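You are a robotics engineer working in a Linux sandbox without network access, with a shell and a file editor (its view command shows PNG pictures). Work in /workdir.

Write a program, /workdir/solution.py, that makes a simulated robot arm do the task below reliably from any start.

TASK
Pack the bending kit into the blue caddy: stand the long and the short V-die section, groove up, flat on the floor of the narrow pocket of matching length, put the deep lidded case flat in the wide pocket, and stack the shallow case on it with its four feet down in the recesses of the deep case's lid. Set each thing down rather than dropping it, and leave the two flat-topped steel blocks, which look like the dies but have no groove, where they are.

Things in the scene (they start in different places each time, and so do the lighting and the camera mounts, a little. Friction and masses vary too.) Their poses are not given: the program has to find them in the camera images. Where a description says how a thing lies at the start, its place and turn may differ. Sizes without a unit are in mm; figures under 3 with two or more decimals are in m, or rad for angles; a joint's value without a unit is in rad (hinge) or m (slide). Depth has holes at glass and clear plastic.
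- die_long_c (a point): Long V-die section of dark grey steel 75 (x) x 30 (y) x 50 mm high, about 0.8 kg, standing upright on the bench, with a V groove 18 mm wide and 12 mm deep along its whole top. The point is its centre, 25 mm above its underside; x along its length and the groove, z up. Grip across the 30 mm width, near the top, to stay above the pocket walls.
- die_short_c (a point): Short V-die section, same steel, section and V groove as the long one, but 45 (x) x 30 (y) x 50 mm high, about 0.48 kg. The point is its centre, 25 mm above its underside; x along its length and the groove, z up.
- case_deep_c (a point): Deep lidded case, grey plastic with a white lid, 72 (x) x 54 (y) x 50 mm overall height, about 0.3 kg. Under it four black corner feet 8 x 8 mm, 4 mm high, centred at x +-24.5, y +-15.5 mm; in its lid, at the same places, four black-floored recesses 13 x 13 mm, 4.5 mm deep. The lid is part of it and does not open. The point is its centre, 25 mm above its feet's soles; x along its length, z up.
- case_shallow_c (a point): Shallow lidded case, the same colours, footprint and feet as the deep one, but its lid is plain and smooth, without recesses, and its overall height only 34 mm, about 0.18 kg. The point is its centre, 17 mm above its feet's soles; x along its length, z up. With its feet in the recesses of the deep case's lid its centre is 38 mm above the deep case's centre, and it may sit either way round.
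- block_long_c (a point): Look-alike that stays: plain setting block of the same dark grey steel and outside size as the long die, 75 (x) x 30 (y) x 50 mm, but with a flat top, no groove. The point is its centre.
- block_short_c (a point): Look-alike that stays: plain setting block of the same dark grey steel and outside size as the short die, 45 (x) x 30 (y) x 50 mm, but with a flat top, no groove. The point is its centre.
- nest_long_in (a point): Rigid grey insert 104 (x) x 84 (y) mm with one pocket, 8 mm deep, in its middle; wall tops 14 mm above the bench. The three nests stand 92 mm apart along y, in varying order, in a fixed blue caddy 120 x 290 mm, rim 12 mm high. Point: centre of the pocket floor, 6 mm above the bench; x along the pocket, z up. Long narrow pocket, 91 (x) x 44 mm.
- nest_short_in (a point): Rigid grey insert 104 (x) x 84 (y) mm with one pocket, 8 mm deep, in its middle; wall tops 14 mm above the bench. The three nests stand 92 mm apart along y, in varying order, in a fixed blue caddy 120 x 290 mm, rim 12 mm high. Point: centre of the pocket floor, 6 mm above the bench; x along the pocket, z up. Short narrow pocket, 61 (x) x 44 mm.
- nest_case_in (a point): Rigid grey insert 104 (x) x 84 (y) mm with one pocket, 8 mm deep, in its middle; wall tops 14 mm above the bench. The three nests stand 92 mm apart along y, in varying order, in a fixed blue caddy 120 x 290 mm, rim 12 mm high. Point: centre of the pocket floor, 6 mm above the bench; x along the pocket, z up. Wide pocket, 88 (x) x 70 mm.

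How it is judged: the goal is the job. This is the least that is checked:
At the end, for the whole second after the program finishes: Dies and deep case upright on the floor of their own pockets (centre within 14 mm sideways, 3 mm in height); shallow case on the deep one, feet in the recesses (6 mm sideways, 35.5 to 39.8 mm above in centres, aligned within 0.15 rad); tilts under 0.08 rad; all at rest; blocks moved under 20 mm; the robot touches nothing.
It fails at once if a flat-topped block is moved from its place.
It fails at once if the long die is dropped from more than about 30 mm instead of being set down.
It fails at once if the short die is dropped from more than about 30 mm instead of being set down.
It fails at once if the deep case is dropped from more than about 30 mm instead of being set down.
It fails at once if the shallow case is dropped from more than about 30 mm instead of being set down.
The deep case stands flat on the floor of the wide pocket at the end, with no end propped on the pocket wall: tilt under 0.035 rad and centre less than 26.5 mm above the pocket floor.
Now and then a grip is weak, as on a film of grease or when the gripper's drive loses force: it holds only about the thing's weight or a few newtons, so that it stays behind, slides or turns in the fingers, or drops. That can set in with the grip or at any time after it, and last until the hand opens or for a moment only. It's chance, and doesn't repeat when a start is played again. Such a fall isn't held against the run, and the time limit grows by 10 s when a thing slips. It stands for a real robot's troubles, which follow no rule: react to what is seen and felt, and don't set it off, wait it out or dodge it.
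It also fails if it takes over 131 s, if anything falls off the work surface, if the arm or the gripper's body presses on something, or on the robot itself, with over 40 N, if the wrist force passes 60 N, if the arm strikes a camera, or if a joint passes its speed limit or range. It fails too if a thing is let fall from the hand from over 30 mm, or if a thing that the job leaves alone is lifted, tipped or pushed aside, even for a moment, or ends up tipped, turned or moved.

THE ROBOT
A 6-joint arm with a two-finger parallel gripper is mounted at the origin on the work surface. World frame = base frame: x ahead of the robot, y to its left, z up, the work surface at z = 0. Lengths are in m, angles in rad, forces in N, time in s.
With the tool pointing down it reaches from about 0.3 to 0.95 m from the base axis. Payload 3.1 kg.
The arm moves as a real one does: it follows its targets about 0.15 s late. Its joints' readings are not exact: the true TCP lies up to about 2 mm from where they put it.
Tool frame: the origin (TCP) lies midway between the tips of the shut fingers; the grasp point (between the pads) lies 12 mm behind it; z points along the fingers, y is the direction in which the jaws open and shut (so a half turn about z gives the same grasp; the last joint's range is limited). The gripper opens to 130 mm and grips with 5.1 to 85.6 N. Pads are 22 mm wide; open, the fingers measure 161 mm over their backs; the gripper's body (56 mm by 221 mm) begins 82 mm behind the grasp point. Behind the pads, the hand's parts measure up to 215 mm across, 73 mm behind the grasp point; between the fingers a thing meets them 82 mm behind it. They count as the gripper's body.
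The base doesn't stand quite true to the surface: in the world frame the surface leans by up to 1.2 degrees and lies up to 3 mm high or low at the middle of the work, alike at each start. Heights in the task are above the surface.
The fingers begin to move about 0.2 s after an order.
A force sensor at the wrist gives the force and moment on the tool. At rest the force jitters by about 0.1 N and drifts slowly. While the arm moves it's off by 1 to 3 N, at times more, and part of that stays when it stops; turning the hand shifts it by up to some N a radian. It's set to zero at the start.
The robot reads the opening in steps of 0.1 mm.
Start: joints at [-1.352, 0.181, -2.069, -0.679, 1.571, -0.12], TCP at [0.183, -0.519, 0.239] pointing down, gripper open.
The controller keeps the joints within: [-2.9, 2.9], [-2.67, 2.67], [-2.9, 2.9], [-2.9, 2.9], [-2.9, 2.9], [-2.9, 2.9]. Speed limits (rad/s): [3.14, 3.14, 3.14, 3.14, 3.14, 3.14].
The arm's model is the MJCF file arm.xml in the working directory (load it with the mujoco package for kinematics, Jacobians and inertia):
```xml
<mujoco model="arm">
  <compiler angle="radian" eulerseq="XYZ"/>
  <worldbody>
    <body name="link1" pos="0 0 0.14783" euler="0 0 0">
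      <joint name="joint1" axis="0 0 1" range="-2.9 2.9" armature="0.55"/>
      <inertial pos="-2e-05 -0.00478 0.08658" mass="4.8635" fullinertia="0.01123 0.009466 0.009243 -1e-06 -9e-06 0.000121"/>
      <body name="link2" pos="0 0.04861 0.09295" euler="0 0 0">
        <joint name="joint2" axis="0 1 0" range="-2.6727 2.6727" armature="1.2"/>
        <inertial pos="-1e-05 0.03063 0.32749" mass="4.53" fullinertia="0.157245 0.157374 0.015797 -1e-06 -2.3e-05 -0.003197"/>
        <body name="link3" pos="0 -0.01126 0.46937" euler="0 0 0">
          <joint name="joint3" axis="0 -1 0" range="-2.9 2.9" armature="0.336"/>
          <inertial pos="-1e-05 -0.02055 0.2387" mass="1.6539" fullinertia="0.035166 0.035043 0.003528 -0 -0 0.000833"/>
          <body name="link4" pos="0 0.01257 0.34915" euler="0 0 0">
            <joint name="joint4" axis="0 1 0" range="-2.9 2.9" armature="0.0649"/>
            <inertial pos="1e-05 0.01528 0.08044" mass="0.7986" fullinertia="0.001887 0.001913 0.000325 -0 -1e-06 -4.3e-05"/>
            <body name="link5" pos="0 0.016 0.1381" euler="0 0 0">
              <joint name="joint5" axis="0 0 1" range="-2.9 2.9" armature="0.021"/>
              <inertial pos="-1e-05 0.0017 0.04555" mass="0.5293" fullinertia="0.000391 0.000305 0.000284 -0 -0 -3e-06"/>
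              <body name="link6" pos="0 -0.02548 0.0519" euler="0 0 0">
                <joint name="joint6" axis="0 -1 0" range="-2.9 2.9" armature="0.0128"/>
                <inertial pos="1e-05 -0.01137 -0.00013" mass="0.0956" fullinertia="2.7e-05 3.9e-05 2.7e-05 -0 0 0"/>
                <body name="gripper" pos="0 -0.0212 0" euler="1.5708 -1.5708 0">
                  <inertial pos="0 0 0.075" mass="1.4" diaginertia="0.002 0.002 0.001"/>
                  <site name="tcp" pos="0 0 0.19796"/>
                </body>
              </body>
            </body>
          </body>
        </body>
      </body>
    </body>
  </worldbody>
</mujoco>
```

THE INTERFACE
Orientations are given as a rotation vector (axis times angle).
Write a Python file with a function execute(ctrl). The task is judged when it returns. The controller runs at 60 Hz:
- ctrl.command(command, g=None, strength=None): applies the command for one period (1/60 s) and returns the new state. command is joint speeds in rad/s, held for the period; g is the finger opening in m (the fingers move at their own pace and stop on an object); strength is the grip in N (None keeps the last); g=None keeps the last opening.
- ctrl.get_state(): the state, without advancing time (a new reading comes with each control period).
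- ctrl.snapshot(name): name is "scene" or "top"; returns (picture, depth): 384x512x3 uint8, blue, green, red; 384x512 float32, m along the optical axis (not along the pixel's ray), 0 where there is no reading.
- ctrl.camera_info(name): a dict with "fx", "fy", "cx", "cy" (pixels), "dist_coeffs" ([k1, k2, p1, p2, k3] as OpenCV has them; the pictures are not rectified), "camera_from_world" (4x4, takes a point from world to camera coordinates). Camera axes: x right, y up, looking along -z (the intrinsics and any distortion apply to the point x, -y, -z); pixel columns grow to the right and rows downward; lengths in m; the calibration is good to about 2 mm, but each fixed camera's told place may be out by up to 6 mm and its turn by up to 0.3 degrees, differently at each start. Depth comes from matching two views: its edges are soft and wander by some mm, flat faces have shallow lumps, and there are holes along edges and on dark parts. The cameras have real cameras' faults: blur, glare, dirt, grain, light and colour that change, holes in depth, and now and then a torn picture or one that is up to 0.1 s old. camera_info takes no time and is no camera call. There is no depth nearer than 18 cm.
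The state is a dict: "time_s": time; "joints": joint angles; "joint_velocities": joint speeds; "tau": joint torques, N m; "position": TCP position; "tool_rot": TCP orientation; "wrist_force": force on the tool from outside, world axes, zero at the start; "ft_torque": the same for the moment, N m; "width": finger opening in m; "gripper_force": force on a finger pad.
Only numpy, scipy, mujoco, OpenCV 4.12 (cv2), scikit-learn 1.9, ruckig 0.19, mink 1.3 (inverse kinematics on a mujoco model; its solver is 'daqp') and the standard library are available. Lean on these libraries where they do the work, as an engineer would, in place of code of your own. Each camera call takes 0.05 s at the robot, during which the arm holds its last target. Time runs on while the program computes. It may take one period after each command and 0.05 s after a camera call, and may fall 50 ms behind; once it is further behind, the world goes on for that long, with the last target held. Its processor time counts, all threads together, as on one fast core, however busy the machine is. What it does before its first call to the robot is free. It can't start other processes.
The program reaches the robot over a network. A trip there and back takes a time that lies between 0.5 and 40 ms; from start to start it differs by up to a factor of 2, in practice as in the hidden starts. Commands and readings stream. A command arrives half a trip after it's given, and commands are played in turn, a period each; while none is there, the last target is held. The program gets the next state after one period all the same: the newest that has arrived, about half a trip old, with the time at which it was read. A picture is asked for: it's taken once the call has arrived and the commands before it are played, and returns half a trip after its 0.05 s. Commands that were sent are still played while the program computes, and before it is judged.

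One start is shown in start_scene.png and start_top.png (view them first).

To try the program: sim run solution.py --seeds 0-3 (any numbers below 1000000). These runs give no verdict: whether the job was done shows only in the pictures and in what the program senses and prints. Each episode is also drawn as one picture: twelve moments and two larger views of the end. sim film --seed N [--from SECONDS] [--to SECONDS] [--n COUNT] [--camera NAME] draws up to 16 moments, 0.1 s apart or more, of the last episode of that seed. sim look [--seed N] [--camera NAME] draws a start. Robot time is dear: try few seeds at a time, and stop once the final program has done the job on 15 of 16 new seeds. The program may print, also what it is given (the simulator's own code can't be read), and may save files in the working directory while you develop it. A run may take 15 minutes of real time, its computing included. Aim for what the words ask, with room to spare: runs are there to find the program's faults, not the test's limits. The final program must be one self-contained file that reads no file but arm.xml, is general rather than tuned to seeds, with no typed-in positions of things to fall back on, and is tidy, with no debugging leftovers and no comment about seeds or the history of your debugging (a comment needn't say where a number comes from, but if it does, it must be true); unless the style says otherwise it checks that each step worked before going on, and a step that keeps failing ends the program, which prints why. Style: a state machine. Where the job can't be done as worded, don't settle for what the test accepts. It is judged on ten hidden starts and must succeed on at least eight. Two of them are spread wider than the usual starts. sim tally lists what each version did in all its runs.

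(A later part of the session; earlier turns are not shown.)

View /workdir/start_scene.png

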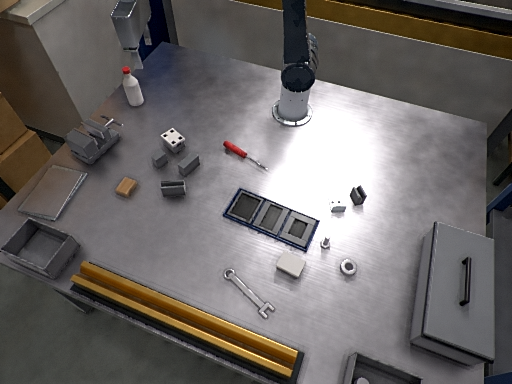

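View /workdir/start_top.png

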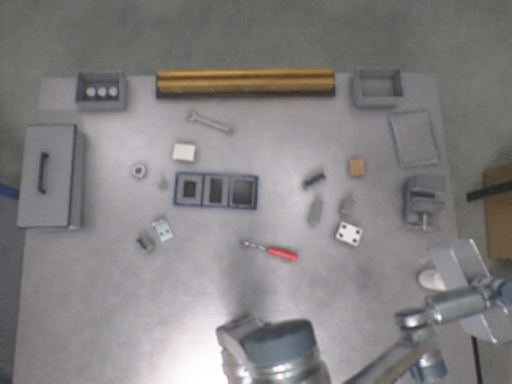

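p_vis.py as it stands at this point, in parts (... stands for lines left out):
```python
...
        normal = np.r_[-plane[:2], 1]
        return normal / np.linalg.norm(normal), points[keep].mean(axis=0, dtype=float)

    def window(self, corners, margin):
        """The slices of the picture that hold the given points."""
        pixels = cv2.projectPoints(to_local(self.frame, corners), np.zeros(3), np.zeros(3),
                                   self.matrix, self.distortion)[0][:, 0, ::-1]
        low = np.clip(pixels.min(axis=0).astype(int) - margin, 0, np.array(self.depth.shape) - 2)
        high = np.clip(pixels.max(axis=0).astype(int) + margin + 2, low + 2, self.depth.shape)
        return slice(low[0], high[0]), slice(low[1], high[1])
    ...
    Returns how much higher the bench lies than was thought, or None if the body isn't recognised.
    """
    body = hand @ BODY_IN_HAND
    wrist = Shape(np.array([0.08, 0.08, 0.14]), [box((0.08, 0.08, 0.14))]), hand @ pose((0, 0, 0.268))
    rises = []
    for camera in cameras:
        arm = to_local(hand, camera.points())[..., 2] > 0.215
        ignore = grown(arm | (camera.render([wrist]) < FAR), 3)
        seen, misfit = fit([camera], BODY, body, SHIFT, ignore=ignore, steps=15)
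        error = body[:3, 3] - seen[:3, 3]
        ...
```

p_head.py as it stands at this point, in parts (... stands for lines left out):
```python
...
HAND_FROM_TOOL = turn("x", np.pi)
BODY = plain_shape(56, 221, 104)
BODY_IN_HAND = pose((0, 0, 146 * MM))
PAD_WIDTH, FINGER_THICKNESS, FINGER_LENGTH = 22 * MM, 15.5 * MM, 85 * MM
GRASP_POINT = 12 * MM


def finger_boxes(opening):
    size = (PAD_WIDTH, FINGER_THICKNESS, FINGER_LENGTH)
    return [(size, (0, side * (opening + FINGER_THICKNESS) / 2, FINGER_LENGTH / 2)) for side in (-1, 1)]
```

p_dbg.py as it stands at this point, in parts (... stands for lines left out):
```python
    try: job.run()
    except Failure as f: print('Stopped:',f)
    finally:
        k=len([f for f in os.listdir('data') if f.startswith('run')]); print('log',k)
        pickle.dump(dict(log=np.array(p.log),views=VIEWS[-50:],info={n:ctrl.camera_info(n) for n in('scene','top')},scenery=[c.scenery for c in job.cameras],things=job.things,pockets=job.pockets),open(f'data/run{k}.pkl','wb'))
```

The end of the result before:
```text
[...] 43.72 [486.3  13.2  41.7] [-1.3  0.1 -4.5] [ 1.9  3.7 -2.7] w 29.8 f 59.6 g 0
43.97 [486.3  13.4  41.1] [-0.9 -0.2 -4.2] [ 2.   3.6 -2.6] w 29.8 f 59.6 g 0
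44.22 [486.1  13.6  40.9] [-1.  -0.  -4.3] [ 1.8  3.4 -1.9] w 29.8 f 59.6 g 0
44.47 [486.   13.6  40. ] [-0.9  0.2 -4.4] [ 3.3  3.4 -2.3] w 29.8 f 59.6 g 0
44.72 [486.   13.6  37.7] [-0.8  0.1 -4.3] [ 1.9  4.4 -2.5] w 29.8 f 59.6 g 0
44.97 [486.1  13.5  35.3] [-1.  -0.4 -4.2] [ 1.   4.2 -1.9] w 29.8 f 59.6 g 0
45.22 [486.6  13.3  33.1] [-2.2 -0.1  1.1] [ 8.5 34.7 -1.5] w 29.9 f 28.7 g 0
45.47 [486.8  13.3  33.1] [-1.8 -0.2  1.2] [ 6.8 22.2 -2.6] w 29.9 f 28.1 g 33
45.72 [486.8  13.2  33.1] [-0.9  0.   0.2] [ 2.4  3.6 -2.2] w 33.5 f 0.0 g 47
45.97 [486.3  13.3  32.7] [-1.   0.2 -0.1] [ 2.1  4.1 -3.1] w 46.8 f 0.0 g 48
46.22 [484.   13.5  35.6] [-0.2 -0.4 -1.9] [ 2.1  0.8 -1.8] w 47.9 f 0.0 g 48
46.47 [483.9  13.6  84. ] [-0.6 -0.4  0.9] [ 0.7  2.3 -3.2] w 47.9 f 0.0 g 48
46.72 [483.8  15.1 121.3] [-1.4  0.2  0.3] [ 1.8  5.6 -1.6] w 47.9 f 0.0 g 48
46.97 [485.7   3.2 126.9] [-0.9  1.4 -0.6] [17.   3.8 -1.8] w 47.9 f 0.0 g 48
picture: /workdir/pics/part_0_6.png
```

```bash
cd /workdir; python - <<'E'
import pickle,numpy as np,cv2
r=[]
for k in (0,1,4,5):
    d=pickle.load(open(f'data/run{k}.pkl','rb'));L=d['log'];h=L[L[:,13]>0]
    print(k,np.percentile(h[:,11],[0,1,50,100]),np.unique(h[:,13].round(4)))
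    v=[v for v in d['views'] if v[0]=='scene' and v[7] and 'case' in v[7]]
    r.append(np.hstack([cv2.resize(x[4][130:280,190:340],None,fx=3,fy=3,interpolation=cv2.INTER_CUBIC) for x in (v+v)[:4]]))
cv2.imwrite('o.png',np.vstack(r))
E
```

View /workdir/o.png

```text
0 [59.75268379 59.75802885 59.98414533 59.99700129] [0.0298 0.0531 0.0534]
1 [59.72411335 59.72476548 59.97523338 60.00086904] [0.0298 0.0531 0.0534]
4 [58.9889355  59.01774506 59.67449345 59.98832434] [0.0298 0.0299 0.053  0.0535]
5 [28.05237204 48.02601367 59.94452119 60.03868997] [0.0298 0.0299 0.053  0.0534]
```

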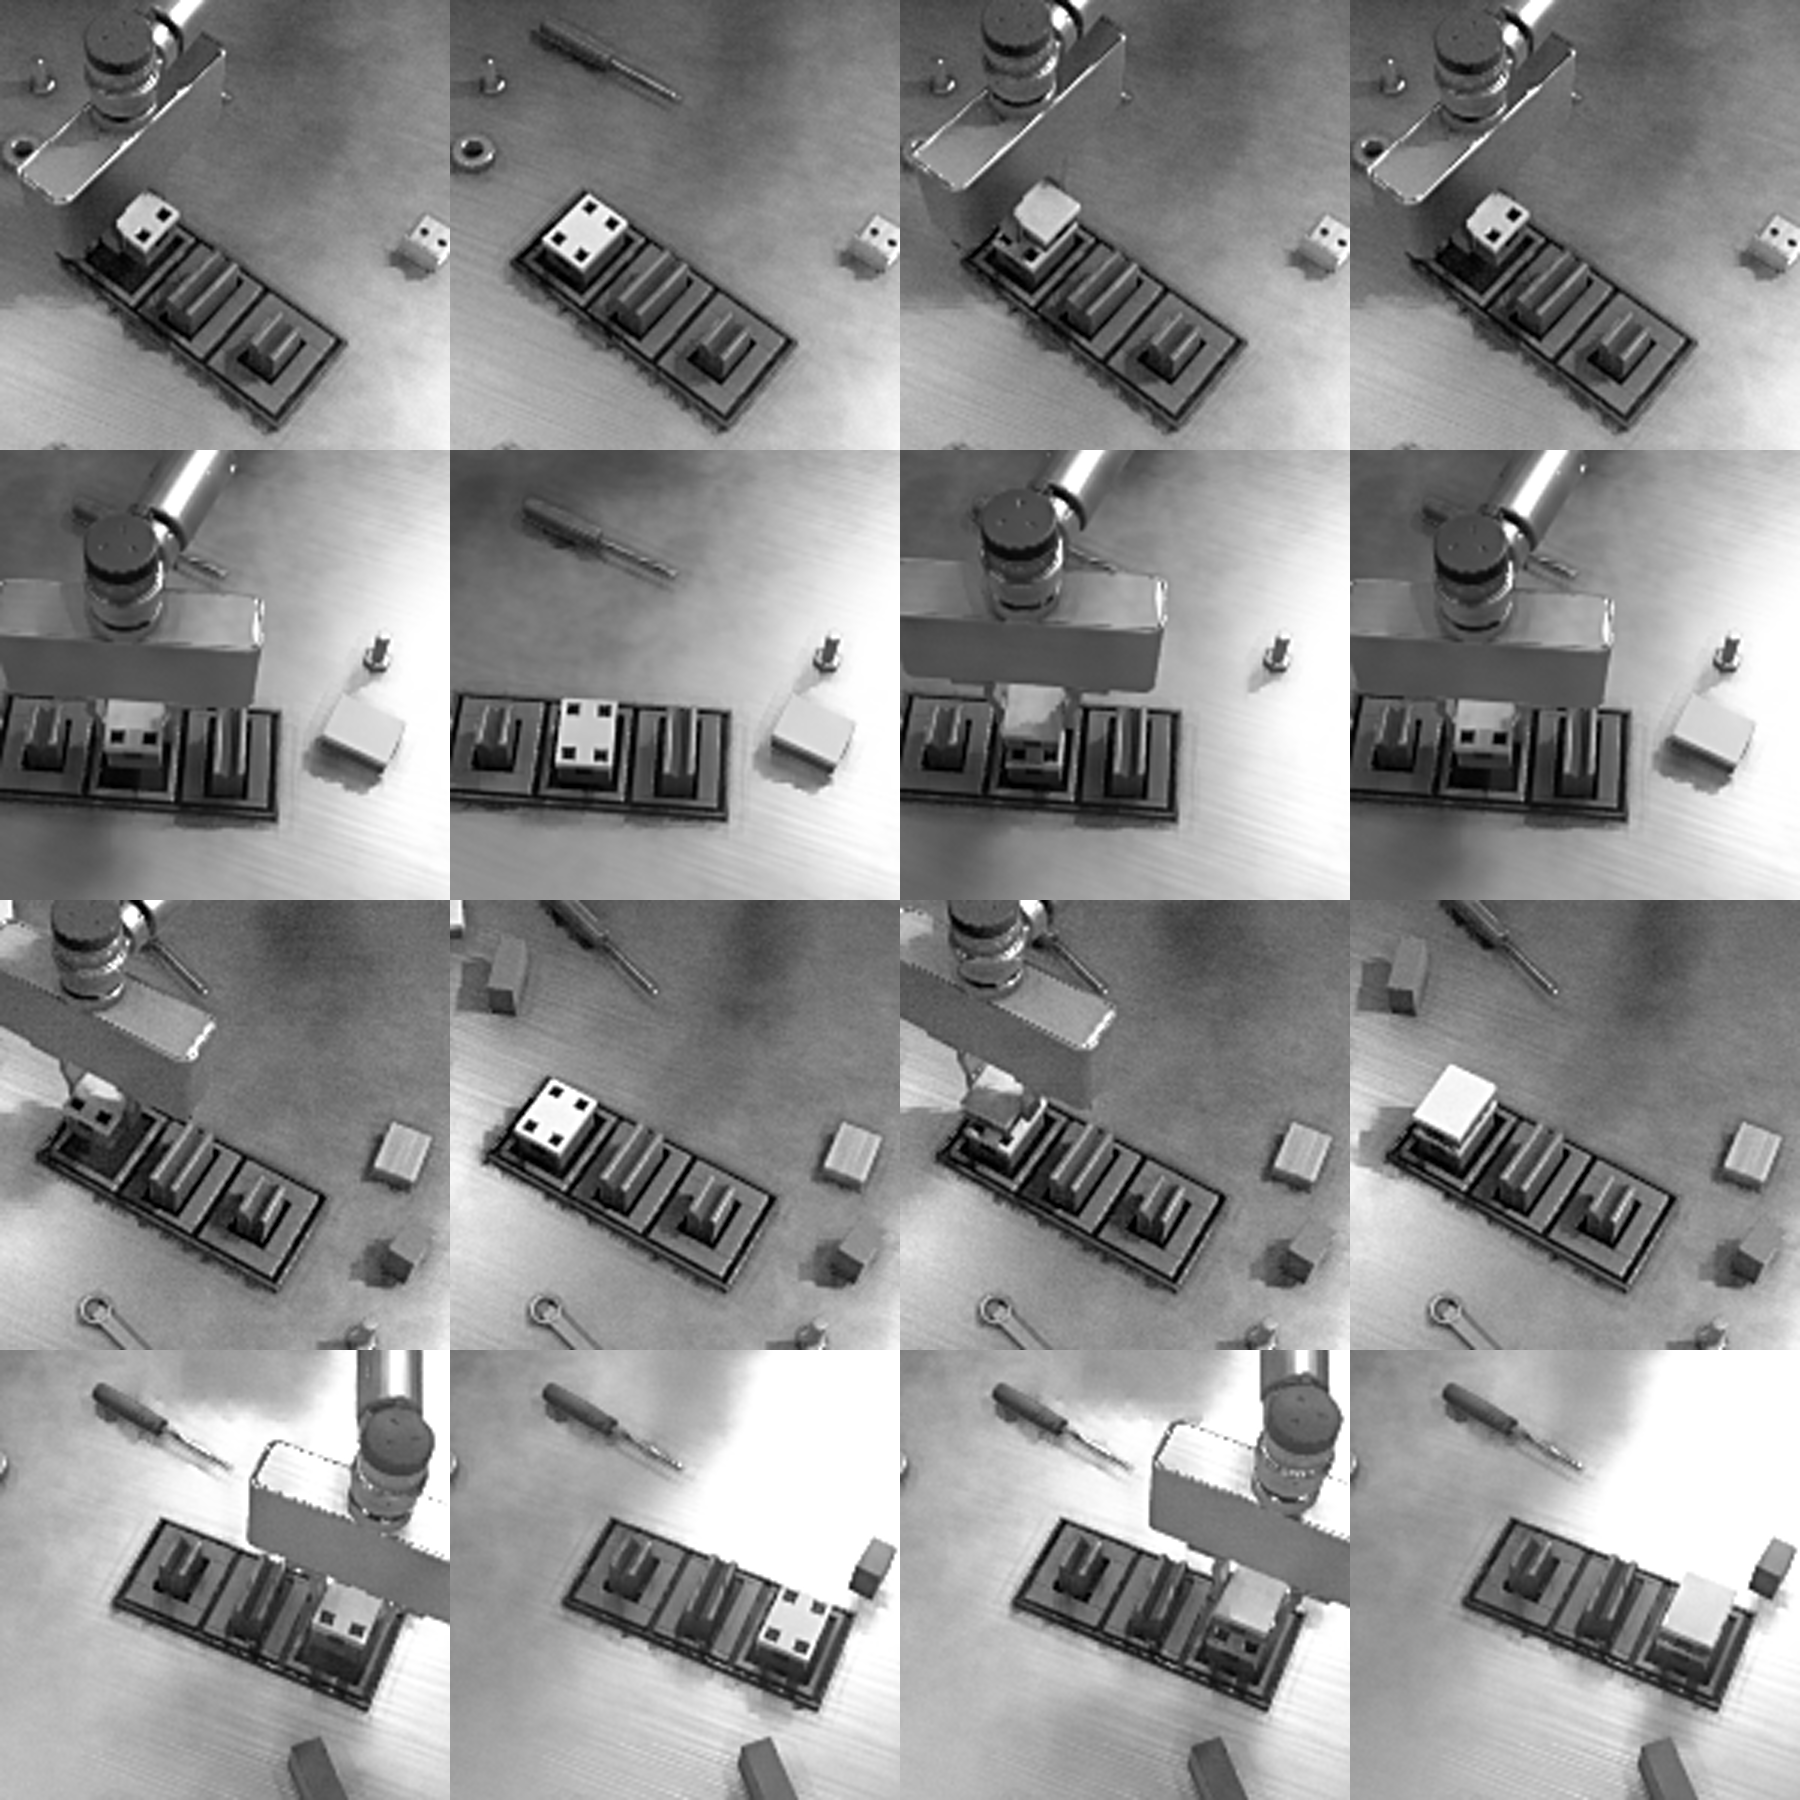

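```bash
cd /workdir; python - <<'E'
s=open('p_vis.py').read()
s=s.replace('''    def window(self, corners, margin):
        """The slices of the picture that hold the given points."""
        pixels = cv2.projectPoints(to_local(self.frame, corners), np.zeros(3), np.zeros(3),
                                   self.matrix, self.distortion)[0][:, 0, ::-1]
''','''    def project(self, points):
        return cv2.projectPoints(to_local(self.frame, points), np.zeros(3), np.zeros(3),
                                 self.matrix, self.distortion)[0][:, 0]

    def brightness(self, points):
        pixels = self.project(points).astype(np.float32)
        return cv2.remap(self.grey, pixels[None], None, cv2.INTER_LINEAR).mean()

    def window(self, corners, margin):
        """The slices of the picture that hold the given points."""
        pixels = self.project(corners)[:, ::-1]
''')
s+='''def up_axis(frame):
    """Index and sign of the pose's axis that points most nearly up."""
    axis = np.abs(frame[2, :3]).argmax()
    return axis, np.sign(frame[2, axis])


def lid_brightness(camera, shape, frame):
    """How bright a case is where its lid would show from above."""
    axis, sign = up_axis(frame)
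    points = np.zeros((7, 3))
    points[:, 1 if axis == 0 else 0] = np.linspace(-12, 12, 7) * MM
    points[:, 2] = shape.size[2] / 2 - 4 * MM
    points[:, axis] = sign * shape.size[axis] / 2
    return camera.brightness(to_bench(frame, points))


def with_lid_found(camera, shape, frame, white):
    """A case's pose, turned over if need be: depth can't tell its lid from its base, but brightness can."""
    turned = pose(frame[:3, 2] * FOOT_HEIGHT) @ frame @ turn("x", np.pi)
    if up_axis(frame)[0] != 2:
        return max(frame, turned, key=lambda option: lid_brightness(camera, shape, option))
    lid_up = lid_brightness(camera, shape, frame) > 0.65 * white
    return frame if lid_up == (frame[2, 2] > 0) else turned


'''
open('p_vis.py','w').write(s)

s=open('p_arm.py').read()
a=s.index('    def lost_hold');b=s.index('    def move_fingers')
s=s[:a]+'''    def lost_hold(self):
        return self.held_width is not None and self.state["width"] < self.held_width - 5 * MM

    def weak_hold(self):
        return self.held_width is not None and self.state["gripper_force"] < 0.92 * GRIP_FORCE

    def move(self, hand, speed, guarded=True, halt=None):
        """Go to a hand pose, or brake once `halt()` is true; returns whether it got there.

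        Raises a Setback on a bump or when the held thing is lost.
        """
        goal = coordinates(hand)
        radius = max(self.coords[1], goal[1])
        scale = np.array([1 / radius, 1, 1, 4, 3, 3])
        plan, now = ruckig.InputParameter(6), ruckig.OutputParameter(6)
        plan.current_position, plan.target_position = self.coords, goal
        plan.max_velocity = np.minimum(speed * scale * (1, 1, 1, 1.5, 1, 1), (1.5, 1, 1, 1.8, 1, 1))
        plan.max_acceleration, plan.max_jerk = (0.9 * scale, 5 * scale) if self.held_width else (1.6 * scale, 10 * scale)
        plan.synchronization = ruckig.Synchronization.Phase
        generator, result, braking = ruckig.Ruckig(6, DT), ruckig.Result.Working, False
        start_force = np.array(self.state["wrist_force"])
        while result == ruckig.Result.Working:
            result = generator.update(plan, now)
            now.pass_to_input(plan)
            self.coords = np.array(now.new_position)
            self.step()
            if guarded and np.linalg.norm(self.state["wrist_force"] - start_force) > BUMP_FORCE:
                self.coords = coordinates(self.hand())
                raise Setback("the hand met something on its way")
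            if guarded and not braking and (self.lost_hold() or (halt and halt())):
                plan.control_interface, braking = ruckig.ControlInterface.Velocity, True
        if guarded:
            self.check_hold()
        return not braking

    def check_hold(self):
        if self.lost_hold():
            raise Setback("it slipped out of the fingers")

    def rise_to(self, z, speed, guarded=True):
        self.move(at_height(self.target(), z), speed, guarded)

    def touch_down(self, hanging, slow_below, lowest):
        """Sink until the wrist's upward force exceeds `hanging`. Returns the TCP's height then, or None.

        The last part is slow, and begins earlier if the thing may have slid down in the fingers.
        """
        speed, may_slide = 0.0, False
        while self.coords[2] > lowest - TOUCH_SPEED * LAG:
            may_slide |= self.weak_hold()
            slow = self.coords[2] < slow_below + 7 * MM + may_slide * LONGEST_SLIDE
            speed += np.clip((TOUCH_SPEED if slow else SINK_SPEED) - speed, -0.4 * DT, 0.4 * DT)
            self.coords[2] -= speed * DT
            self.step(trimming=True)
            self.check_hold()
            if self.state["wrist_force"][2] - hanging > TOUCH_FORCE + 50 * (speed - TOUCH_SPEED):
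                self.coords[2] += max(speed * LAG - 1.1 * MM, 0)
                self.wait(0.15)
                if self.mean_force()[2] - hanging > TOUCH_FORCE / 2:
                    return self.hand()[2, 3]
                speed = 0.0
        return None

'''+s[b:]
s=s.replace("FREE_SPEED, CARRY_SPEED, NEAR_SPEED, TOUCH_SPEED = 0.7, 0.28, 0.10, 0.010","FREE_SPEED, CARRY_SPEED, NEAR_SPEED, SINK_SPEED, TOUCH_SPEED = 0.7, 0.28, 0.10, 0.06, 0.010")
s=s.replace("GRIP_FORCE, TOUCH_FORCE, BUMP_FORCE = 60.0, 3.0, 25.0","GRIP_FORCE, TOUCH_FORCE, BUMP_FORCE = 60.0, 3.0, 25.0\nLONGEST_SLIDE = 28 * MM     # how far a thing can slide down the pads before it is out")
s=s.replace('''        self.wait(0.35, trimming=True)
''','''        self.wait(0.35, trimming=True)
        if np.linalg.norm((self.hand() - self.target())[:3, 3]) > 5 * MM:
            raise Setback("the hand didn't arrive")
''')
s=s.replace('''    def step(self''','''    def can_reach(self, hand):
        """Whether the arm can take the pose with its forearm clear of the base and of the things."""
        trial = mink.Configuration(self.model, self.kinematics.q)
        for coords in np.linspace(self.coords, coordinates(hand), 12):
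            joints = self.solve(trial, hand_at(coords), 3)
        x, y, z = trial.data.body("link4").xpos
        return (np.linalg.norm(self.task.compute_error(trial)) < 1 * MM and np.abs(joints).max() < 2.8
                and np.hypot(x, y) > 0.12 and z > 0.13)

    def step(self''')
s=s.replace('''        self.held_width = self.state["width"]
''','''        self.held_width = self.state["width"]
''')
s=s.replace("def release(self, slack):\n        self.held_width = None\n        opening = min(self.state[\"width\"] + 2 * slack, 0.13)\n","def release(self, opening):\n        self.held_width = None\n")
open('p_arm.py','w').write(s)
E
cat > p_job.py <<'E'
# ---------------------------------------------------------------- planning

TRAVEL_HEIGHT = 0.125       # of the empty hand's TCP, above the finished stack
HALF_TURN = turn("z", np.pi)
MAX_PACKING_LEAN, MAX_RESTING_LEAN = 0.45, 1.17
ROUTE_CELL = 5 * MM


@dataclass
class Grasp:
    hand: np.ndarray
    width: float
    slack: float            # room between each open finger and the thing
    margin: float           # the smaller of that and the room between the hand and anything else
    score: float

    @property
    def opening(self):
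        return self.width + 2 * self.slack


def surface_points(shape, frame):
    axes = [np.linspace(-side / 2, side / 2, int(side / (4 * MM)) + 1) for side in shape.size]
    points = np.stack(np.meshgrid(*axes), axis=-1).reshape(-1, 3)
    return to_bench(frame, points[box_distance(points, shape.size) > -1 * MM])


def clutter_points(cameras, solids):
    """Everything that stands or lies on the bench, apart from the given solids."""
    clouds = []
    for camera in cameras:
        points = camera.points()
        height = points[..., 2]
        raised = (height > 7 * MM) | (cv2.blur(np.clip(height, -5 * MM, 7 * MM), (5, 5)) > 3.5 * MM)
        clouds.append(points[in_reach(points) & raised & (height < 0.2) & ~grown(camera.render(solids) < FAR, 2)])
    return np.concatenate(clouds)


def hand_clearance(hand, opening, obstacles):
    local = to_local(hand, obstacles)
    boxes = finger_boxes(opening) + [(BODY.size + (0, 0, 18 * MM), BODY_IN_HAND[:3, 3]), (WRIST.size, WRIST_IN_HAND[:3, 3])]
    return min(box_distance(local, size, centre).min(initial=1.0) for size, centre in boxes)


def lowest_fingertip(hand, opening):
    return hand[2, 3] - np.abs(hand[2, :2]) @ (PAD_WIDTH / 2, opening / 2 + FINGER_THICKNESS)


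def easier_twin(hand):
    """The hand pose or its half-turned twin, whichever turns the wrist less."""
    return min(hand, hand @ HALF_TURN, key=lambda option: abs(wrap(yaw_of(option) - np.arctan2(*option[1::-1, 3]))))


def squared(frame):
    """The pose, turned the least so that one of its axes points straight up."""
    axis, sign = up_axis(frame)
    return pose(frame[:3, 3], levelling(sign * frame[:3, axis]).T @ frame[:3, :3])


def resting(shape, in_hand):
    """How to set a held thing on the bench as nearly upright as the hand can lean.

    Returns the hand's pose, without place and yaw, and the upward share of the thing's z axis.
    """
    options = []
    for axis, sign in itertools.product(range(3), (-1, 1)):
        up = sign * in_hand[:3, axis]
        lean = np.arctan2(-up[0], up[2])
        if abs(up[1]) < 0.5 and abs(lean) < MAX_RESTING_LEAN:
            hand = turn("y", lean)
            hand[2, 3] = -shape.corners(hand @ in_hand)[:, 2].min()
            options.append((hand, sign * (axis == 2)))
    return max(options, key=lambda option: option[1] - 0.01 * tilt_of(option[0]))


def plan_grasp(shape, frame, obstacles, can_reach):
    """The roomiest grasp, or None. A standing thing is taken by preference across its width and at
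    its middle; a toppled one with the hand leaning, so that leaning the other way stands it up."""
    obstacles = obstacles[np.linalg.norm(obstacles[:, :2] - frame[:2, 3], axis=1) < 0.2]
    up, sign = up_axis(frame)
    toppled = tilt_of(frame) > MAX_PACKING_LEAN
    height = max(5 * MM, shape.size[up] / 2 - 16 * MM)
    grasps = []
    for jaws, lean in itertools.product({0, 1, 2} - {up}, (0, -0.45, 0.45) if toppled else (0,)):
        y, z = np.eye(3)[jaws], sign * np.eye(3)[up]
        base = frame @ pose(rotation=np.c_[np.cross(y, z), y, z])
        width, face = shape.size[jaws], shape.size[3 - jaws - up]
        for shift, lift in itertools.product(np.array([0, -6, 6, -12, 12]) * MM, (0, 7 * MM)):
            hand = easier_twin(base @ pose((shift, 0, height + lift)) @ turn("y", lean) @ pose((0, 0, -GRASP_POINT)))
            if abs(shift) > face / 2 - 8 * MM or tilt_of(hand) > 0.7 or lowest_fingertip(hand, width + 22 * MM) < 3 * MM:
                continue
            rest, uprightness = resting(shape, np.linalg.inv(hand) @ frame)
            if lowest_fingertip(rest, width) < 4 * MM:
                continue
            preference = 8 * MM * uprightness - 3 * MM * (jaws != 1) - 0.15 * (abs(shift) + lift)
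            for slack in np.array([11, 8, 6, 4]) * MM:
                margin = min(slack, hand_clearance(hand, width + 2 * slack, obstacles))
                if margin > 1 * MM:
                    grasps.append(Grasp(hand, width, slack, margin, min(margin, 8 * MM) + 0.05 * slack + preference))
    grasps.sort(key=lambda grasp: -grasp.score)
    return next((grasp for grasp in grasps if tilt_of(grasp.hand) < 0.1 or can_reach(grasp.hand)), None)


def highest_within(obstacles, reach):
    """Map of the height of the tallest obstacle within `reach` of each cell."""
    heights = np.zeros(np.ceil(GRID_EXTENT / ROUTE_CELL).astype(int), np.float32)
    np.maximum.at(heights, grid_cells(obstacles, ROUTE_CELL), obstacles[:, 2].astype(np.float32))
    across = 2 * int(np.ceil(reach / ROUTE_CELL)) + 1
    return cv2.dilate(heights, cv2.getStructuringElement(cv2.MORPH_ELLIPSE, (across, across)))


def plan_route(start, end, heights):
    """A way from one hand pose to another that passes over as little as it can.

    Returns the hand poses to go through and the height of the tallest thing under the way.
    """
    start, end = coordinates(start), coordinates(end)
    shares = np.linspace(0, 1, 30)[:, None]
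    routes = []
    for share, radius in [(0.5, None), *itertools.product((0.1, 0.3, 0.5, 0.7, 0.9), np.arange(0.36, 0.76, 0.03))]:
        via = start + share * (end - start)
        via[1] = radius or via[1]
        path = np.r_[start + shares * (via - start), via + shares * (end - via)]
        xy = path[:, 1:2] * np.c_[np.cos(path[:, 0]), np.sin(path[:, 0])]
        if radius and not in_reach(xy).all():
            continue
        under = heights[grid_cells(xy, ROUTE_CELL)]
        cost = np.linalg.norm(np.diff(xy, axis=0), axis=1) @ (1 + under[1:] / (10 * MM)) + 8 * under.max()
        routes.append((cost + 0.15, [via, end], under.max()) if radius else (cost, [end], under.max()))
    _, stops, tallest = min(routes, key=lambda route: route[0])
    return [hand_at(stop) for stop in stops], tallest


def free_place(rest, near, opening, obstacles, heights, can_reach):
    """The resting hand pose over the nearest bare patch of bench, with the jaws pointing at the base."""
    spots = [(radius * np.cos(azimuth), radius * np.sin(azimuth), 0)
             for azimuth in np.arange(-0.9, 0.91, 0.04) for radius in np.arange(0.42, 0.73, 0.02)]
    spots = np.array([spot for spot in spots if abs(spot[1]) < 0.48])
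    spots = spots[heights[grid_cells(spots, ROUTE_CELL)] == 0]
    for spot in spots[np.argsort(np.linalg.norm(spots[:, :2] - near[:2, 3], axis=1))]:
        nearby = obstacles[np.linalg.norm(obstacles - spot, axis=1) < 0.35]
        azimuth = np.arctan2(spot[1], spot[0])
        for yaw in sorted((azimuth - np.pi / 2, azimuth + np.pi / 2), key=lambda yaw: abs(wrap(yaw - yaw_of(near)))):
            hand = pose(spot) @ turn("z", yaw) @ rest
            if hand_clearance(hand, opening, nearby) > 15 * MM and can_reach(hand):
                return hand
    raise Failure("there is no free place on the bench to set the thing down")


# ---------------------------------------------------------------- the job

MAX_ATTEMPTS = 6
POCKET_TRIES = np.array([(0, 0), (0, 0), (4, 4), (-4, -4)]) * MM
RECESS_TRIES = np.array([(0, 0), (3, 0), (-3, 0), (0, 2.5), (0, -2.5), (6, 0), (-6, 0),
                         (3, 2.5), (-3, 2.5), (-3, -2.5), (3, -2.5)]) * MM


class Job:
    """The state machine: each state is a method that returns the next state, or None at the end.

    calibrate > register > first_survey > choose > pick > carry > inspect > put_in_pocket or stack >
    let_go > survey > choose ... A toppled or weakly held thing goes to set_aside, a Setback to recover.
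    """

    def __init__(self, ctrl):
        self.arm = Arm(ctrl)
        self.cameras = [Camera(ctrl, "scene"), Camera(ctrl, "top")]
        self.home = self.pockets = self.clutter = self.white = None
        self.things = {}            # name -> pose as last seen
        self.placed = {}            # name -> (pose it was set down in, direction of the jaws then)
        self.attempts = Counter()
        self.name = self.grasp = self.in_hand = self.obstacles = self.heights = None    # of the thing in work
        self.pocket_tries = 0

    def run(self):
        state = self.calibrate
        while state:
            try:
                state = state()
            except Setback as setback:
                self.report(setback)
                state = self.recover

    def report(self, message):
        print(f"[{self.arm.state['time_s']:5.1f} s] {self.name or 'job'}: {message}")

    def count_attempt(self, step):
        self.attempts[step] += 1
        if self.attempts[step] > MAX_ATTEMPTS:
            raise Failure(f"{step} didn't work in {MAX_ATTEMPTS} attempts")

    def solids(self, but=None):
        return [(SHAPES[name], frame) for name, frame in self.things.items() if name != but]

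    def capture(self, frames):
        for camera in self.cameras:
            camera.capture(frames)

    def seat(self, name):
        """The pose in which a thing belongs."""
        if name != "shallow case":
            return self.pockets[name] @ pose((0, 0, SHAPES[name].size[2] / 2))
        (deep, jaws), seen = self.placed["deep case"], self.things["deep case"]
        offset = (seen - deep)[:3, 3] * (1, 1, 0)
        if np.linalg.norm(offset) > 5 * MM or abs(wrap(yaw_of(seen) - yaw_of(deep), np.pi)) > 0.07:
            return pose((*seen[:2, 3], deep[2, 3] + STACK_RISE)) @ turn("z", yaw_of(seen))
        offset -= jaws * (offset @ jaws)        # between the jaws, the arm knows better than the cameras
        return pose(offset / 2 + (0, 0, STACK_RISE)) @ deep

    def is_seated(self, name):
        """Whether the cameras show the thing level, low and inside its place."""
        if name == "shallow case" and "deep case" not in self.placed:
            return False
        seen, seat = self.things[name], self.seat(name)
        offset = to_local(seat, seen[:3, 3])
        if name == "shallow case":
            room, headroom = 5.5 * MM, 1.8 * MM
        else:
            room, headroom = (POCKETS[name] - SHAPES[name].size[:2]) / 2 - 0.5 * MM, 2.5 * MM
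        return bool(np.all(np.abs(offset[:2]) < room) and -5 * MM < offset[2] < headroom and tilt_of(seen) < 0.17
                    and abs(wrap(yaw_of(seen) - yaw_of(seat), np.pi)) < 0.14)

    def is_on_caddy(self, name):
        return any(box_distance(to_local(pocket, self.things[name][:3, 3]), (*NEST_SIZE, 1)) < 25 * MM
                   for pocket in self.pockets.values())

    def is_over_bare_bench(self):
        position = self.arm.target()[None, :3, 3]
        return bool(in_reach(position)[0] and self.heights[grid_cells(position, ROUTE_CELL)][0] == 0)

    def should_set_down(self):
        return self.arm.weak_hold() and self.is_over_bare_bench()

    def transport(self, hand, halt=None):
        """Lift the held thing and take it to above a hand pose; returns whether it got there."""
        arm = self.arm
        stops, tallest = plan_route(arm.target(), hand, self.heights)
        height = tallest + LONGEST_SLIDE - SHAPES[self.name].corners(self.in_hand)[:, 2].min()
        if max(tilt_of(hand), tilt_of(arm.target())) > 0.2:
            height = max(height + 15 * MM, TRAVEL_HEIGHT)
        height = max(height, self.grasp.hand[2, 3] + LONGEST_SLIDE + 5 * MM)
        return (arm.move(at_height(arm.target(), height), NEAR_SPEED, halt=halt)
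                and all(arm.move(at_height(stop, height), CARRY_SPEED, halt=halt) for stop in stops))

    def hand_over_seat(self):
        seat, inverse = self.seat(self.name), np.linalg.inv(self.in_hand)
        return max(seat @ inverse, seat @ HALF_TURN @ inverse,
                   key=lambda hand: np.cos(yaw_of(hand) - np.arctan2(seat[1, 3], seat[0, 3])))

    def hover(self, hand, offset):
        """Go level to above a hand pose, offset in the seat's plane; returns the upward force there."""
        self.arm.move(at_height(pose(self.seat(self.name)[:3, :2] @ offset) @ hand, self.arm.coords[2]), CARRY_SPEED)
        self.arm.settle()
        return self.arm.mean_force()[2]

    def withdraw(self):
        """Take the empty hand out along the fingers, and up."""
        arm = self.arm
        if tilt_of(arm.target()) > 0.1:
            arm.move(arm.target() @ pose((0, 0, 55 * MM)), CARRY_SPEED, guarded=False)
        arm.rise_to(max(TRAVEL_HEIGHT, arm.coords[2] + 30 * MM), CARRY_SPEED, guarded=False)

    # ---- states

    def calibrate(self):
        self.capture(3)
        self.arm.set_bench(level_cameras(self.cameras))
        self.home = self.arm.target()
        return self.register

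    def register(self):
        arm = self.arm
        self.count_attempt("finding the hand in the cameras")
        arm.move(pose((0.55, 0, TRAVEL_HEIGHT)), FREE_SPEED)
        arm.wait(0.5)
        self.capture(4)
        rise = register_cameras(self.cameras, arm.hand())
        if rise is None:
            return self.register
        arm.set_bench(arm.bench @ pose((0, 0, rise)))
        return self.first_survey

    def first_survey(self):
        self.arm.move(self.home, FREE_SPEED)
        self.arm.wait(0.2)
        self.capture(10)
        self.pockets = find_pockets(self.cameras)
        self.things = find_things(self.cameras, list(SHAPES), [], upright=True)
        missing = [name for name in KIT if name not in self.things] + ([] if self.pockets else ["caddy"])
        if missing:
            self.count_attempt(f"finding the {missing[0]}")
            return self.first_survey
        for camera in self.cameras:
            hidden = grown(camera.render(self.solids()) < FAR, 2) | np.isnan(camera.depth)
            camera.scenery = np.where(hidden, camera.scenery, camera.depth)
        self.white = min(lid_brightness(self.cameras[0], SHAPES[name], self.things[name]) for name in CASES)
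        self.clutter = clutter_points(self.cameras, self.solids())
        return self.choose

    def survey(self):
        """Look again at the kit, and take back what isn't where it was set down."""
        self.arm.move(self.home, FREE_SPEED)
        self.capture(7)
        for name in [name for name in reversed(KIT) if name in self.things]:
            before = self.things[name]
            if name == "deep case" and "shallow case" in self.placed and "shallow case" in self.things:
                continue
            seen, misfit = fit(self.cameras, SHAPES[name], before, FREE, self.solids(but=name))
            if misfit > MAX_MISFIT:
                del self.things[name]
            elif name in self.placed or np.linalg.norm((seen - before)[:3, 3]) > 4 * MM:
                self.things[name] = seen
        lost = [name for name in KIT if name not in self.things]
        found = find_things(self.cameras, lost, self.solids(), upright=False) if lost else {}
        for name, frame in found.items():
            self.things[name] = with_lid_found(self.cameras[0], SHAPES[name], frame, self.white) if name in CASES else frame
        for name in KIT:
            if name not in self.things:
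                self.count_attempt(f"finding the {name} again")
                return self.survey
        for name in KIT:
            if name in self.placed and not self.is_seated(name):
                self.report(f"the {name} isn't seen to sit in its place")
                del self.placed[name]
        self.clutter = clutter_points(self.cameras, self.solids())
        return self.choose

    def choose(self):
        """Take what lies astray on the caddy, else the first thing with ample room for the fingers."""
        waiting = [name for name in KIT if name not in self.placed]
        if not waiting:
            self.name = None
            self.report("the kit is packed")
            return None
        astray = sorted(filter(self.is_on_caddy, waiting), key=lambda name: -self.things[name][2, 3])
        options = []
        for name in astray[:1] or [name for name in waiting if name != "shallow case" or "deep case" in self.placed]:
            obstacles = np.concatenate([self.clutter, *(surface_points(*solid) for solid in self.solids(but=name))])
            obstacles = obstacles[in_reach(obstacles)]
            frame = self.things[name]
            if np.abs(frame[2, :3]).max() > np.cos(0.1):
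                self.things[name] = squared(frame)
            grasp = plan_grasp(SHAPES[name], self.things[name], obstacles, self.arm.can_reach)
            if grasp:
                options.append((name, grasp, obstacles))
                if grasp.margin > 6 * MM:
                    break
        if not options:
            self.count_attempt(f"finding room for the fingers beside the {name}")
            return self.survey
        self.name, self.grasp, self.obstacles = max(options, key=lambda option: option[1].margin)
        self.count_attempt(f"packing the {self.name}")
        return self.pick

    def pick(self):
        arm, grasp, shape = self.arm, self.grasp, SHAPES[self.name]
        self.in_hand, self.pocket_tries = np.linalg.inv(grasp.hand) @ self.things[self.name], 0
        corners = shape.corners(self.in_hand)
        reach = max(np.hypot(*corners[:, :2].T).max(), grasp.width / 2 + FINGER_THICKNESS)
        self.heights = highest_within(self.obstacles, reach + 10 * MM)
        arm.opening = grasp.opening
        above = grasp.hand @ pose((0, 0, corners[:, 2].max() + 14 * MM))
        arm.move(at_height(above, max(TRAVEL_HEIGHT + 0.08 * tilt_of(above), above[2, 3])), FREE_SPEED)
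        arm.move(above, FREE_SPEED)
        arm.settle()
        arm.move(grasp.hand, NEAR_SPEED)
        arm.wait(0.15)
        arm.grip(grasp.width)
        while arm.weak_hold():
            self.report("the grip is weak; gripping again")
            self.count_attempt(f"gripping the {self.name} firmly")
            arm.release(grasp.width + grasp.slack)
            arm.grip(grasp.width)
        del self.things[self.name]
        has_seat = self.name != "shallow case" or "deep case" in self.placed
        return self.carry if has_seat and tilt_of(self.in_hand) < MAX_PACKING_LEAN - 0.01 else self.set_aside

    def carry(self):
        """Take the thing to above its seat, turned so that the hand doesn't hide it from the scene camera."""
        hand = self.hand_over_seat()
        view = (self.cameras[0].origin - hand[:3, 3])[:2]
        if abs(hand[:2, 0] @ view) < 0.6 * np.linalg.norm(view):
            hand = easier_twin(hand @ turn("z", np.pi / 2))
        if self.transport(hand, self.should_set_down):
            return self.inspect
        self.report("the grip has weakened; setting it down")
        return self.set_aside

    def inspect(self):
        """See how the thing sits between the pads, in case it slid or turned on the way."""
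        arm, camera = self.arm, self.cameras[0]
        arm.wait(0.3)
        camera.capture(5)
        arm.step()
        arm.check_hold()
        hand = arm.hand()
        fingers = [(Shape(np.array(size), [box(size)]), hand @ pose(centre)) for size, centre in finger_boxes(self.grasp.width)]
        hidden = grown(camera.render([(BODY, hand @ BODY_IN_HAND)]) < FAR, 3)
        fits = [fit([camera], SHAPES[self.name], hand @ slip @ self.in_hand, BETWEEN_PADS, self.solids() + fingers,
                    hidden, hand[:3, :3]) for slip in (np.eye(4), pose((0, 0, -15 * MM)))]
        seen, misfit = min(fits, key=lambda result: result[1])
        seen = np.linalg.inv(hand) @ seen
        shift, turned = (seen - self.in_hand)[:3, 3], tilt_of(seen @ np.linalg.inv(self.in_hand))
        print("   inspect", shift / MM, round(turned, 2), np.array([f[1] / MM for f in fits]))  #DBG
        if misfit > 1.3 * MAX_MISFIT:
            raise Setback("it isn't seen between the fingers")
        if abs(shift[0]) < 7 * MM and abs(shift[2]) < 3.5 * MM and turned < 0.17:
            self.in_hand = pose((shift[0] / 3, 0, 0)) @ self.in_hand
        else:
            self.report("it has moved in the fingers")
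            seen[1, 3] = 0
            self.in_hand = seen if turned > 0.12 else pose(seen[:3, 3], self.in_hand[:3, :3])
        if tilt_of(self.in_hand) > MAX_PACKING_LEAN:
            return self.set_aside
        return self.stack if self.name == "shallow case" else self.put_in_pocket

    def put_in_pocket(self):
        arm, hand = self.arm, self.hand_over_seat()
        hanging = self.hover(hand, POCKET_TRIES[self.pocket_tries])
        start, floor = arm.coords[2], hand[2, 3]
        height = arm.touch_down(hanging, floor + POCKET_DEPTH, floor - 8 * MM)
        print("   pocket", height and round((height - floor) / MM, 2), (arm.hand() - hand)[:2, 3] / MM, round(arm.state["wrist_force"][2] - hanging, 1))  #DBG
        if height is None or height < floor + 0.6 * POCKET_DEPTH:
            return self.let_go
        self.report("it touched above the pocket's floor")
        self.pocket_tries += 1
        arm.rise_to(start, NEAR_SPEED)
        return self.inspect if self.pocket_tries < len(POCKET_TRIES) else self.set_aside

    def stack(self):
        """Feel the lid's height beside the recesses, then find where the feet sink below it."""
        arm, hand = self.arm, self.hand_over_seat()
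        hanging = self.hover(hand, (0, 7 * MM))
        lid = arm.touch_down(hanging, hand[2, 3] + FOOT_HEIGHT, hand[2, 3] - 4 * MM)
        print("   lid", lid and round((lid - hand[2, 3]) / MM, 2), round(arm.state["wrist_force"][2] - hanging, 1))  #DBG
        if lid is None:
            self.report("the lid isn't felt; the case must be sliding in the fingers")
            lid = arm.coords[2]
        for offset in RECESS_TRIES:
            arm.rise_to(lid + 2.5 * MM, NEAR_SPEED)
            hanging = self.hover(hand, offset)
            height = arm.touch_down(hanging, lid, lid - 2 * FOOT_HEIGHT)
            print("   recess", offset / MM, height and round((height - lid) / MM, 2), (arm.hand() - hand)[:2, 3] / MM, round(arm.state["wrist_force"][2] - hanging, 1))  #DBG
            if height is None or height < lid - 0.6 * FOOT_HEIGHT or arm.weak_hold():
                return self.let_go
        raise Setback("its feet don't find the recesses")

    def let_go(self):
        """Open the hand; the survey that follows has the last word on whether the thing sits right."""
        arm = self.arm
        hand = arm.hand()
        frame = hand @ self.in_hand
        frame = pose((*frame[:2, 3], self.seat(self.name)[2, 3])) @ turn("z", yaw_of(frame))
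        self.things[self.name], self.placed[self.name] = frame, (frame, hand[:3, 1])
        arm.release(self.grasp.width + 18 * MM)
        self.withdraw()
        self.report("set down")
        return self.survey

    def set_aside(self):
        """Set the held thing on bare bench, as nearly upright as can be, to be picked afresh."""
        arm = self.arm
        self.count_attempt(f"setting the {self.name} aside")
        rest, _ = resting(SHAPES[self.name], self.in_hand)
        if tilt_of(rest) > 0.1 or tilt_of(self.in_hand @ squared(self.in_hand).T) > 9 or not self.is_over_bare_bench():
            self.transport(free_place(rest, arm.target(), arm.held_width + 20 * MM, self.obstacles, self.heights, arm.can_reach))
        arm.wait(0.25)
        if arm.touch_down(arm.mean_force()[2], rest[2, 3] + 6 * MM, rest[2, 3] - 5 * MM) is None:
            self.report("the bench isn't felt, though the thing must be down")
        arm.release(arm.held_width + 20 * MM)
        self.withdraw()
        self.report("set aside")
        return self.survey

    def recover(self):
        """After a Setback: set down whatever is still in the hand, and look again."""
        arm = self.arm
        if self.name is None:
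            raise Failure("the arm was obstructed before the job began")
        self.count_attempt(f"recovering with the {self.name}")
        arm.wait(0.5)
        if arm.held_width and arm.state["width"] > 15 * MM:
            arm.held_width = arm.state["width"]
            arm.rise_to(arm.coords[2] + 10 * MM, NEAR_SPEED, guarded=False)
            return self.set_aside
        arm.held_width = None
        if arm.state["width"] > 15 * MM:
            arm.release(max(self.grasp.opening, min(arm.state["width"] + 8 * MM, 0.128)) if arm.opening == 0 else arm.opening)
        self.withdraw()
        return self.survey


def execute(ctrl):
    cv2.setNumThreads(1)
    try:
        Job(ctrl).run()
    except Failure as failure:
        print(f"Stopped: {failure}")
E
python - <<'E'
s=open('p_job.py').read()
s=s.replace('''        rest, _ = resting(SHAPES[self.name], self.in_hand)
        if tilt_of(rest) > 0.1 or tilt_of(self.in_hand @ squared(self.in_hand).T) > 9 or not self.is_over_bare_bench():''','''        rest, _ = resting(SHAPES[self.name], self.in_hand)
        if max(tilt_of(self.in_hand), tilt_of(arm.target())) > 0.1 or not self.is_over_bare_bench():''')
open('p_job.py','w').write(s)
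s=open('p_head.py').read()
s=s.replace('PAD_WIDTH, F','WRIST = plain_shape(80, 80, 140)\nWRIST_IN_HAND = pose((0, 0, 268 * MM))\nPAD_WIDTH, F',1)
s=s.replace('POCKETS = ','CASES = ("deep case", "shallow case")\nPOCKETS = ',1)
open('p_head.py','w').write(s)
s=open('p_vis.py').read()
s=s.replace("    wrist = Shape(np.array([0.08, 0.08, 0.14]), [box((0.08, 0.08, 0.14))]), hand @ pose((0, 0, 0.268))\n","").replace("render([wrist])","render([(WRIST, hand @ WRIST_IN_HAND)])")
open('p_vis.py','w').write(s)
s=open('p_dbg.py').read()
s=s.replace("print('log',k)","print('log',k, 'weak at', [round(b[0],1) for a,b in zip(p.log,p.log[1:]) if b[13] and b[11]<55<=a[11]])").replace("k=len([f for f in os.listdir('data') if f.startswith('run')])","k=int(time.time()*100)%1000000")
open('p_dbg.py','w').write(s)
E
sh mk.sh; rm data/run*; sim run dbg.py --seeds 0,1,4,7
```

```text
seed 0: ran (72.22 s, 0.98 s of it while the program computed)
  peaks (forces smoothed over 0.04 s; joint_speed as a share of its limit): {'wrist_N': 8.65, 'joint_speed': 0.41}
  printed:
       register scene [ 5.39  3.89 -2.57] 4.4851324642297
       register top [-2.   -0.26  0.11] 5.381790647256443
       pick long die [ 556.43 -264.39   25.  ] tilt 0.00 w 30 slack 11 margin 11.0 [0. 0. 3.]
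    [ 10.3 s] long die: the grip is weak; gripping again
       inspect [2.27 5.01 0.75] 0.07 [4.26 3.98]
       pocket -0.49 [0.64 0.4 ] 9.0
    [ 19.6 s] long die: set down
       seated long die True [ 0.2   2.8  -1.59] 0.049 0.011
       pick short die [ 639.85 -172.74   25.  ] tilt 0.00 w 30 slack 11 margin 11.0 [0. 0. 3.]
       inspect [-1.43  5.2   0.2 ] 0.07 [3.53 3.72]
       pocket -1.15 [0.43 0.4 ] 5.5
    [ 34.5 s] short die: set down
       seated short die True [0.21 3.37 0.2 ] 0.029 0.032
       pick deep case [545.73 316.83  25.  ] tilt 0.00 w 54 slack 8 margin 8.0 [0. 0. 3.]
       inspect [-2.13  0.06 -0.31] 0.08 [4.71 4.73]
       pocket 0.55 [ 0.64 -0.14] 7.8
    [ 50.4 s] deep case: set down
       seated deep case True [0.76 2.74 0.  ] 0.004 -0.006
       pick shallow case [ 486.81 -314.86   17.  ] tilt 0.00 w 54 slack 11 margin 11.0 [0. 0. 7.]
       inspect [0.51 1.32 2.77] 0.04 [4.68 4.99]
       lid 3.14 7.2
       recess [0. 0.] -0.13 [ 1.92 -0.17] 9.0
       recess [3. 0.] -3.98 [-2.52  0.74] 6.6
    [ 68.6 s] shallow case: set down
       seated shallow case True [ 1.21 -2.85 -0.8 ] 0.035 -0.02
    [ 70.2 s] job: the kit is packed
    log 283323 weak at []
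seed 1: ran (69.4 s, 0.97 s of it while the program computed)
  peaks (forces smoothed over 0.04 s; joint_speed as a share of its limit): {'wrist_N': 8.3, 'joint_speed': 0.41}
  printed:
       register scene [3.05 0.37 4.61] 4.239314870409617
       register top [ 2.58 -6.68  5.23] 4.751788575488873
       pick long die [ 442.07 -129.44   25.  ] tilt 0.00 w 30 slack 11 margin 11.0 [0. 0. 3.]
       inspect [3.48 3.26 0.92] 0.0 [4.53 4.46]
       pocket -0.45 [0.53 0.07] 6.8
    [ 17.4 s] long die: set down
       seated long die True [ 0.98  1.98 -0.56] 0.022 0.013
       pick short die [482.7  454.36  25.  ] tilt 0.00 w 30 slack 11 margin 11.0 [0. 0. 3.]
       inspect [-1.45  1.63 -0.06] 0.07 [3.71 3.84]
       pocket 1.89 [ 0.55 -0.23] 8.4
    [ 34.2 s] short die: set down
       seated short die True [-2.86  1.63 -1.11] 0.05 0.016
       pick deep case [537.16 318.93  25.  ] tilt 0.00 w 54 slack 11 margin 11.0 [0. 0. 3.]
       inspect [-1.98  0.96 -0.41] 0.08 [3.53 3.53]
       pocket 0.96 [0.52 0.02] 7.5
    [ 49.6 s] deep case: set down
       seated deep case True [-0.1   1.12 -1.32] 0.046 0.011
       pick shallow case [493.98 215.19  17.  ] tilt 0.00 w 54 slack 11 margin 11.0 [0. 0. 7.]
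       inspect [-2.36  0.78  0.67] 0.02 [3.74 3.75]
       lid 4.58 7.5
       recess [0. 0.] -3.93 [0.27 0.51] 6.0
    [ 65.7 s] shallow case: set down
       seated shallow case True [ 0.04  2.02 -1.07] 0.024 -0.003
    [ 67.3 s] job: the kit is packed
    log 283534 weak at []
seed 4: ran (85.54 s, 1.06 s of it while the program computed)
  peaks (forces smoothed over 0.04 s; joint_speed as a share of its limit): {'wrist_N': 8.18, 'joint_speed': 0.54}
  printed:
       register scene [4.5  1.26 1.18] 4.163214966370269
       register top [ 3.24 -0.7   1.29] 5.1547354035949695
       pick long die [ 429.68 -332.25   25.  ] tilt 0.00 w 30 slack 11 margin 11.0 [0. 0. 3.]
       inspect [ 0.36  3.58 -0.87] 0.01 [3.87 3.81]
       pocket 0.96 [ 0.46 -0.08] 4.4
    [ 18.3 s] long die: set down
       seated long die True [-0.11  1.97 -2.08] 0.084 -0.009
       pick short die [374.22 268.93  25.  ] tilt 0.00 w 30 slack 11 margin 11.0 [0. 0. 3.]
       inspect [-0.08 -0.75 -1.82] 0.09 [3.65 3.41]
       pocket 0.52 [ 0.37 -0.19] 5.0
    [ 35.6 s] short die: set down
       seated short die True [-0.78  0.32 -2.42] 0.085 0.009
       pick deep case [565.7  342.51  25.  ] tilt 0.00 w 54 slack 11 margin 11.0 [0. 0. 3.]
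    [ 45.5 s] deep case: the grip has weakened; setting it down
    [ 49.0 s] deep case: set aside
       pick deep case [549.54  99.22  24.09] tilt 0.00 w 54 slack 11 margin 11.0 [-0. -0.  3.]
       inspect [2.31 0.81 1.82] 0.06 [3.58 3.68]
       pocket -0.86 [ 0.63 -0.2 ] 7.6
    [ 65.3 s] deep case: set down
       seated deep case True [-0.04  0.24 -2.09] 0.041 -0.018
       pick shallow case [ 411.73 -216.57   17.  ] tilt 0.00 w 72 slack 11 margin 11.0 [0. 0. 7.]
       inspect [3.65 0.4  0.54] 0.01 [3.9  3.97]
       lid 4.34 7.4
       recess [0. 0.] -3.9 [0.81 0.35] 5.8
    [ 81.7 s] shallow case: set down
       seated shallow case True [-0.46  1.03 -1.54] 0.048 0.0
    [ 83.5 s] job: the kit is packed
    log 285402 weak at [np.float64(45.0)]
seed 7: ran (69.98 s, 0.96 s of it while the program computed)
  peaks (forces smoothed over 0.04 s; joint_speed as a share of its limit): {'wrist_N': 8.26, 'joint_speed': 0.43}
  printed:
       register scene [2.94 0.14 0.09] 4.160300319858532
       register top [ 5.17  0.04 -0.38] 4.560977362246867
       pick long die [ 352.37 -370.94   25.  ] tilt 0.00 w 30 slack 11 margin 11.0 [0. 0. 3.]
       inspect [2.17 3.56 0.47] 0.07 [3.36 3.76]
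       pocket 0.35 [ 0.35 -0.47] 4.7
    [ 18.3 s] long die: set down
       seated long die True [ 0.39  1.76 -0.88] 0.015 0.013
       pick short die [ 468.77 -324.08   25.  ] tilt 0.00 w 30 slack 11 margin 11.0 [0. 0. 3.]
       inspect [-1.85  4.04  0.89] 0.01 [3.2  3.12]
       pocket -0.14 [0.44 0.12] 4.7
    [ 32.9 s] short die: set down
       seated short die True [-1.71  1.6  -0.88] 0.033 -0.004
       pick deep case [504.53 198.74  25.  ] tilt 0.00 w 54 slack 8 margin 7.1 [0. 0. 3.]
    [ 40.1 s] deep case: the grip is weak; gripping again
       inspect [0.27 0.29 1.3 ] 0.08 [4.22 3.92]
       pocket -0.3 [ 0.77 -0.11] 8.5
    [ 48.8 s] deep case: set down
       seated deep case True [ 1.35  1.29 -1.95] 0.038 -0.003
       pick shallow case [594.64 310.2   17.  ] tilt 0.00 w 54 slack 6 margin 5.6 [0. 0. 7.]
       inspect [0.3  0.07 1.64] 0.05 [3.7 3.8]
       lid 3.67 7.2
       recess [0. 0.] -3.93 [0.39 0.19] 5.7
    [ 66.1 s] shallow case: set down
       seated shallow case True [-1.5  -1.56 -1.68] 0.077 -0.008
    [ 67.9 s] job: the kit is packed
    log 283601 weak at []
seed 0 drawn, picture: /workdir/pics/film_20_0.png
seed 1 drawn, picture: /workdir/pics/film_20_1.png
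seed 4 drawn, picture: /workdir/pics/film_20_4.png
seed 7 drawn, picture: /workdir/pics/film_20_7.png
4 run
```

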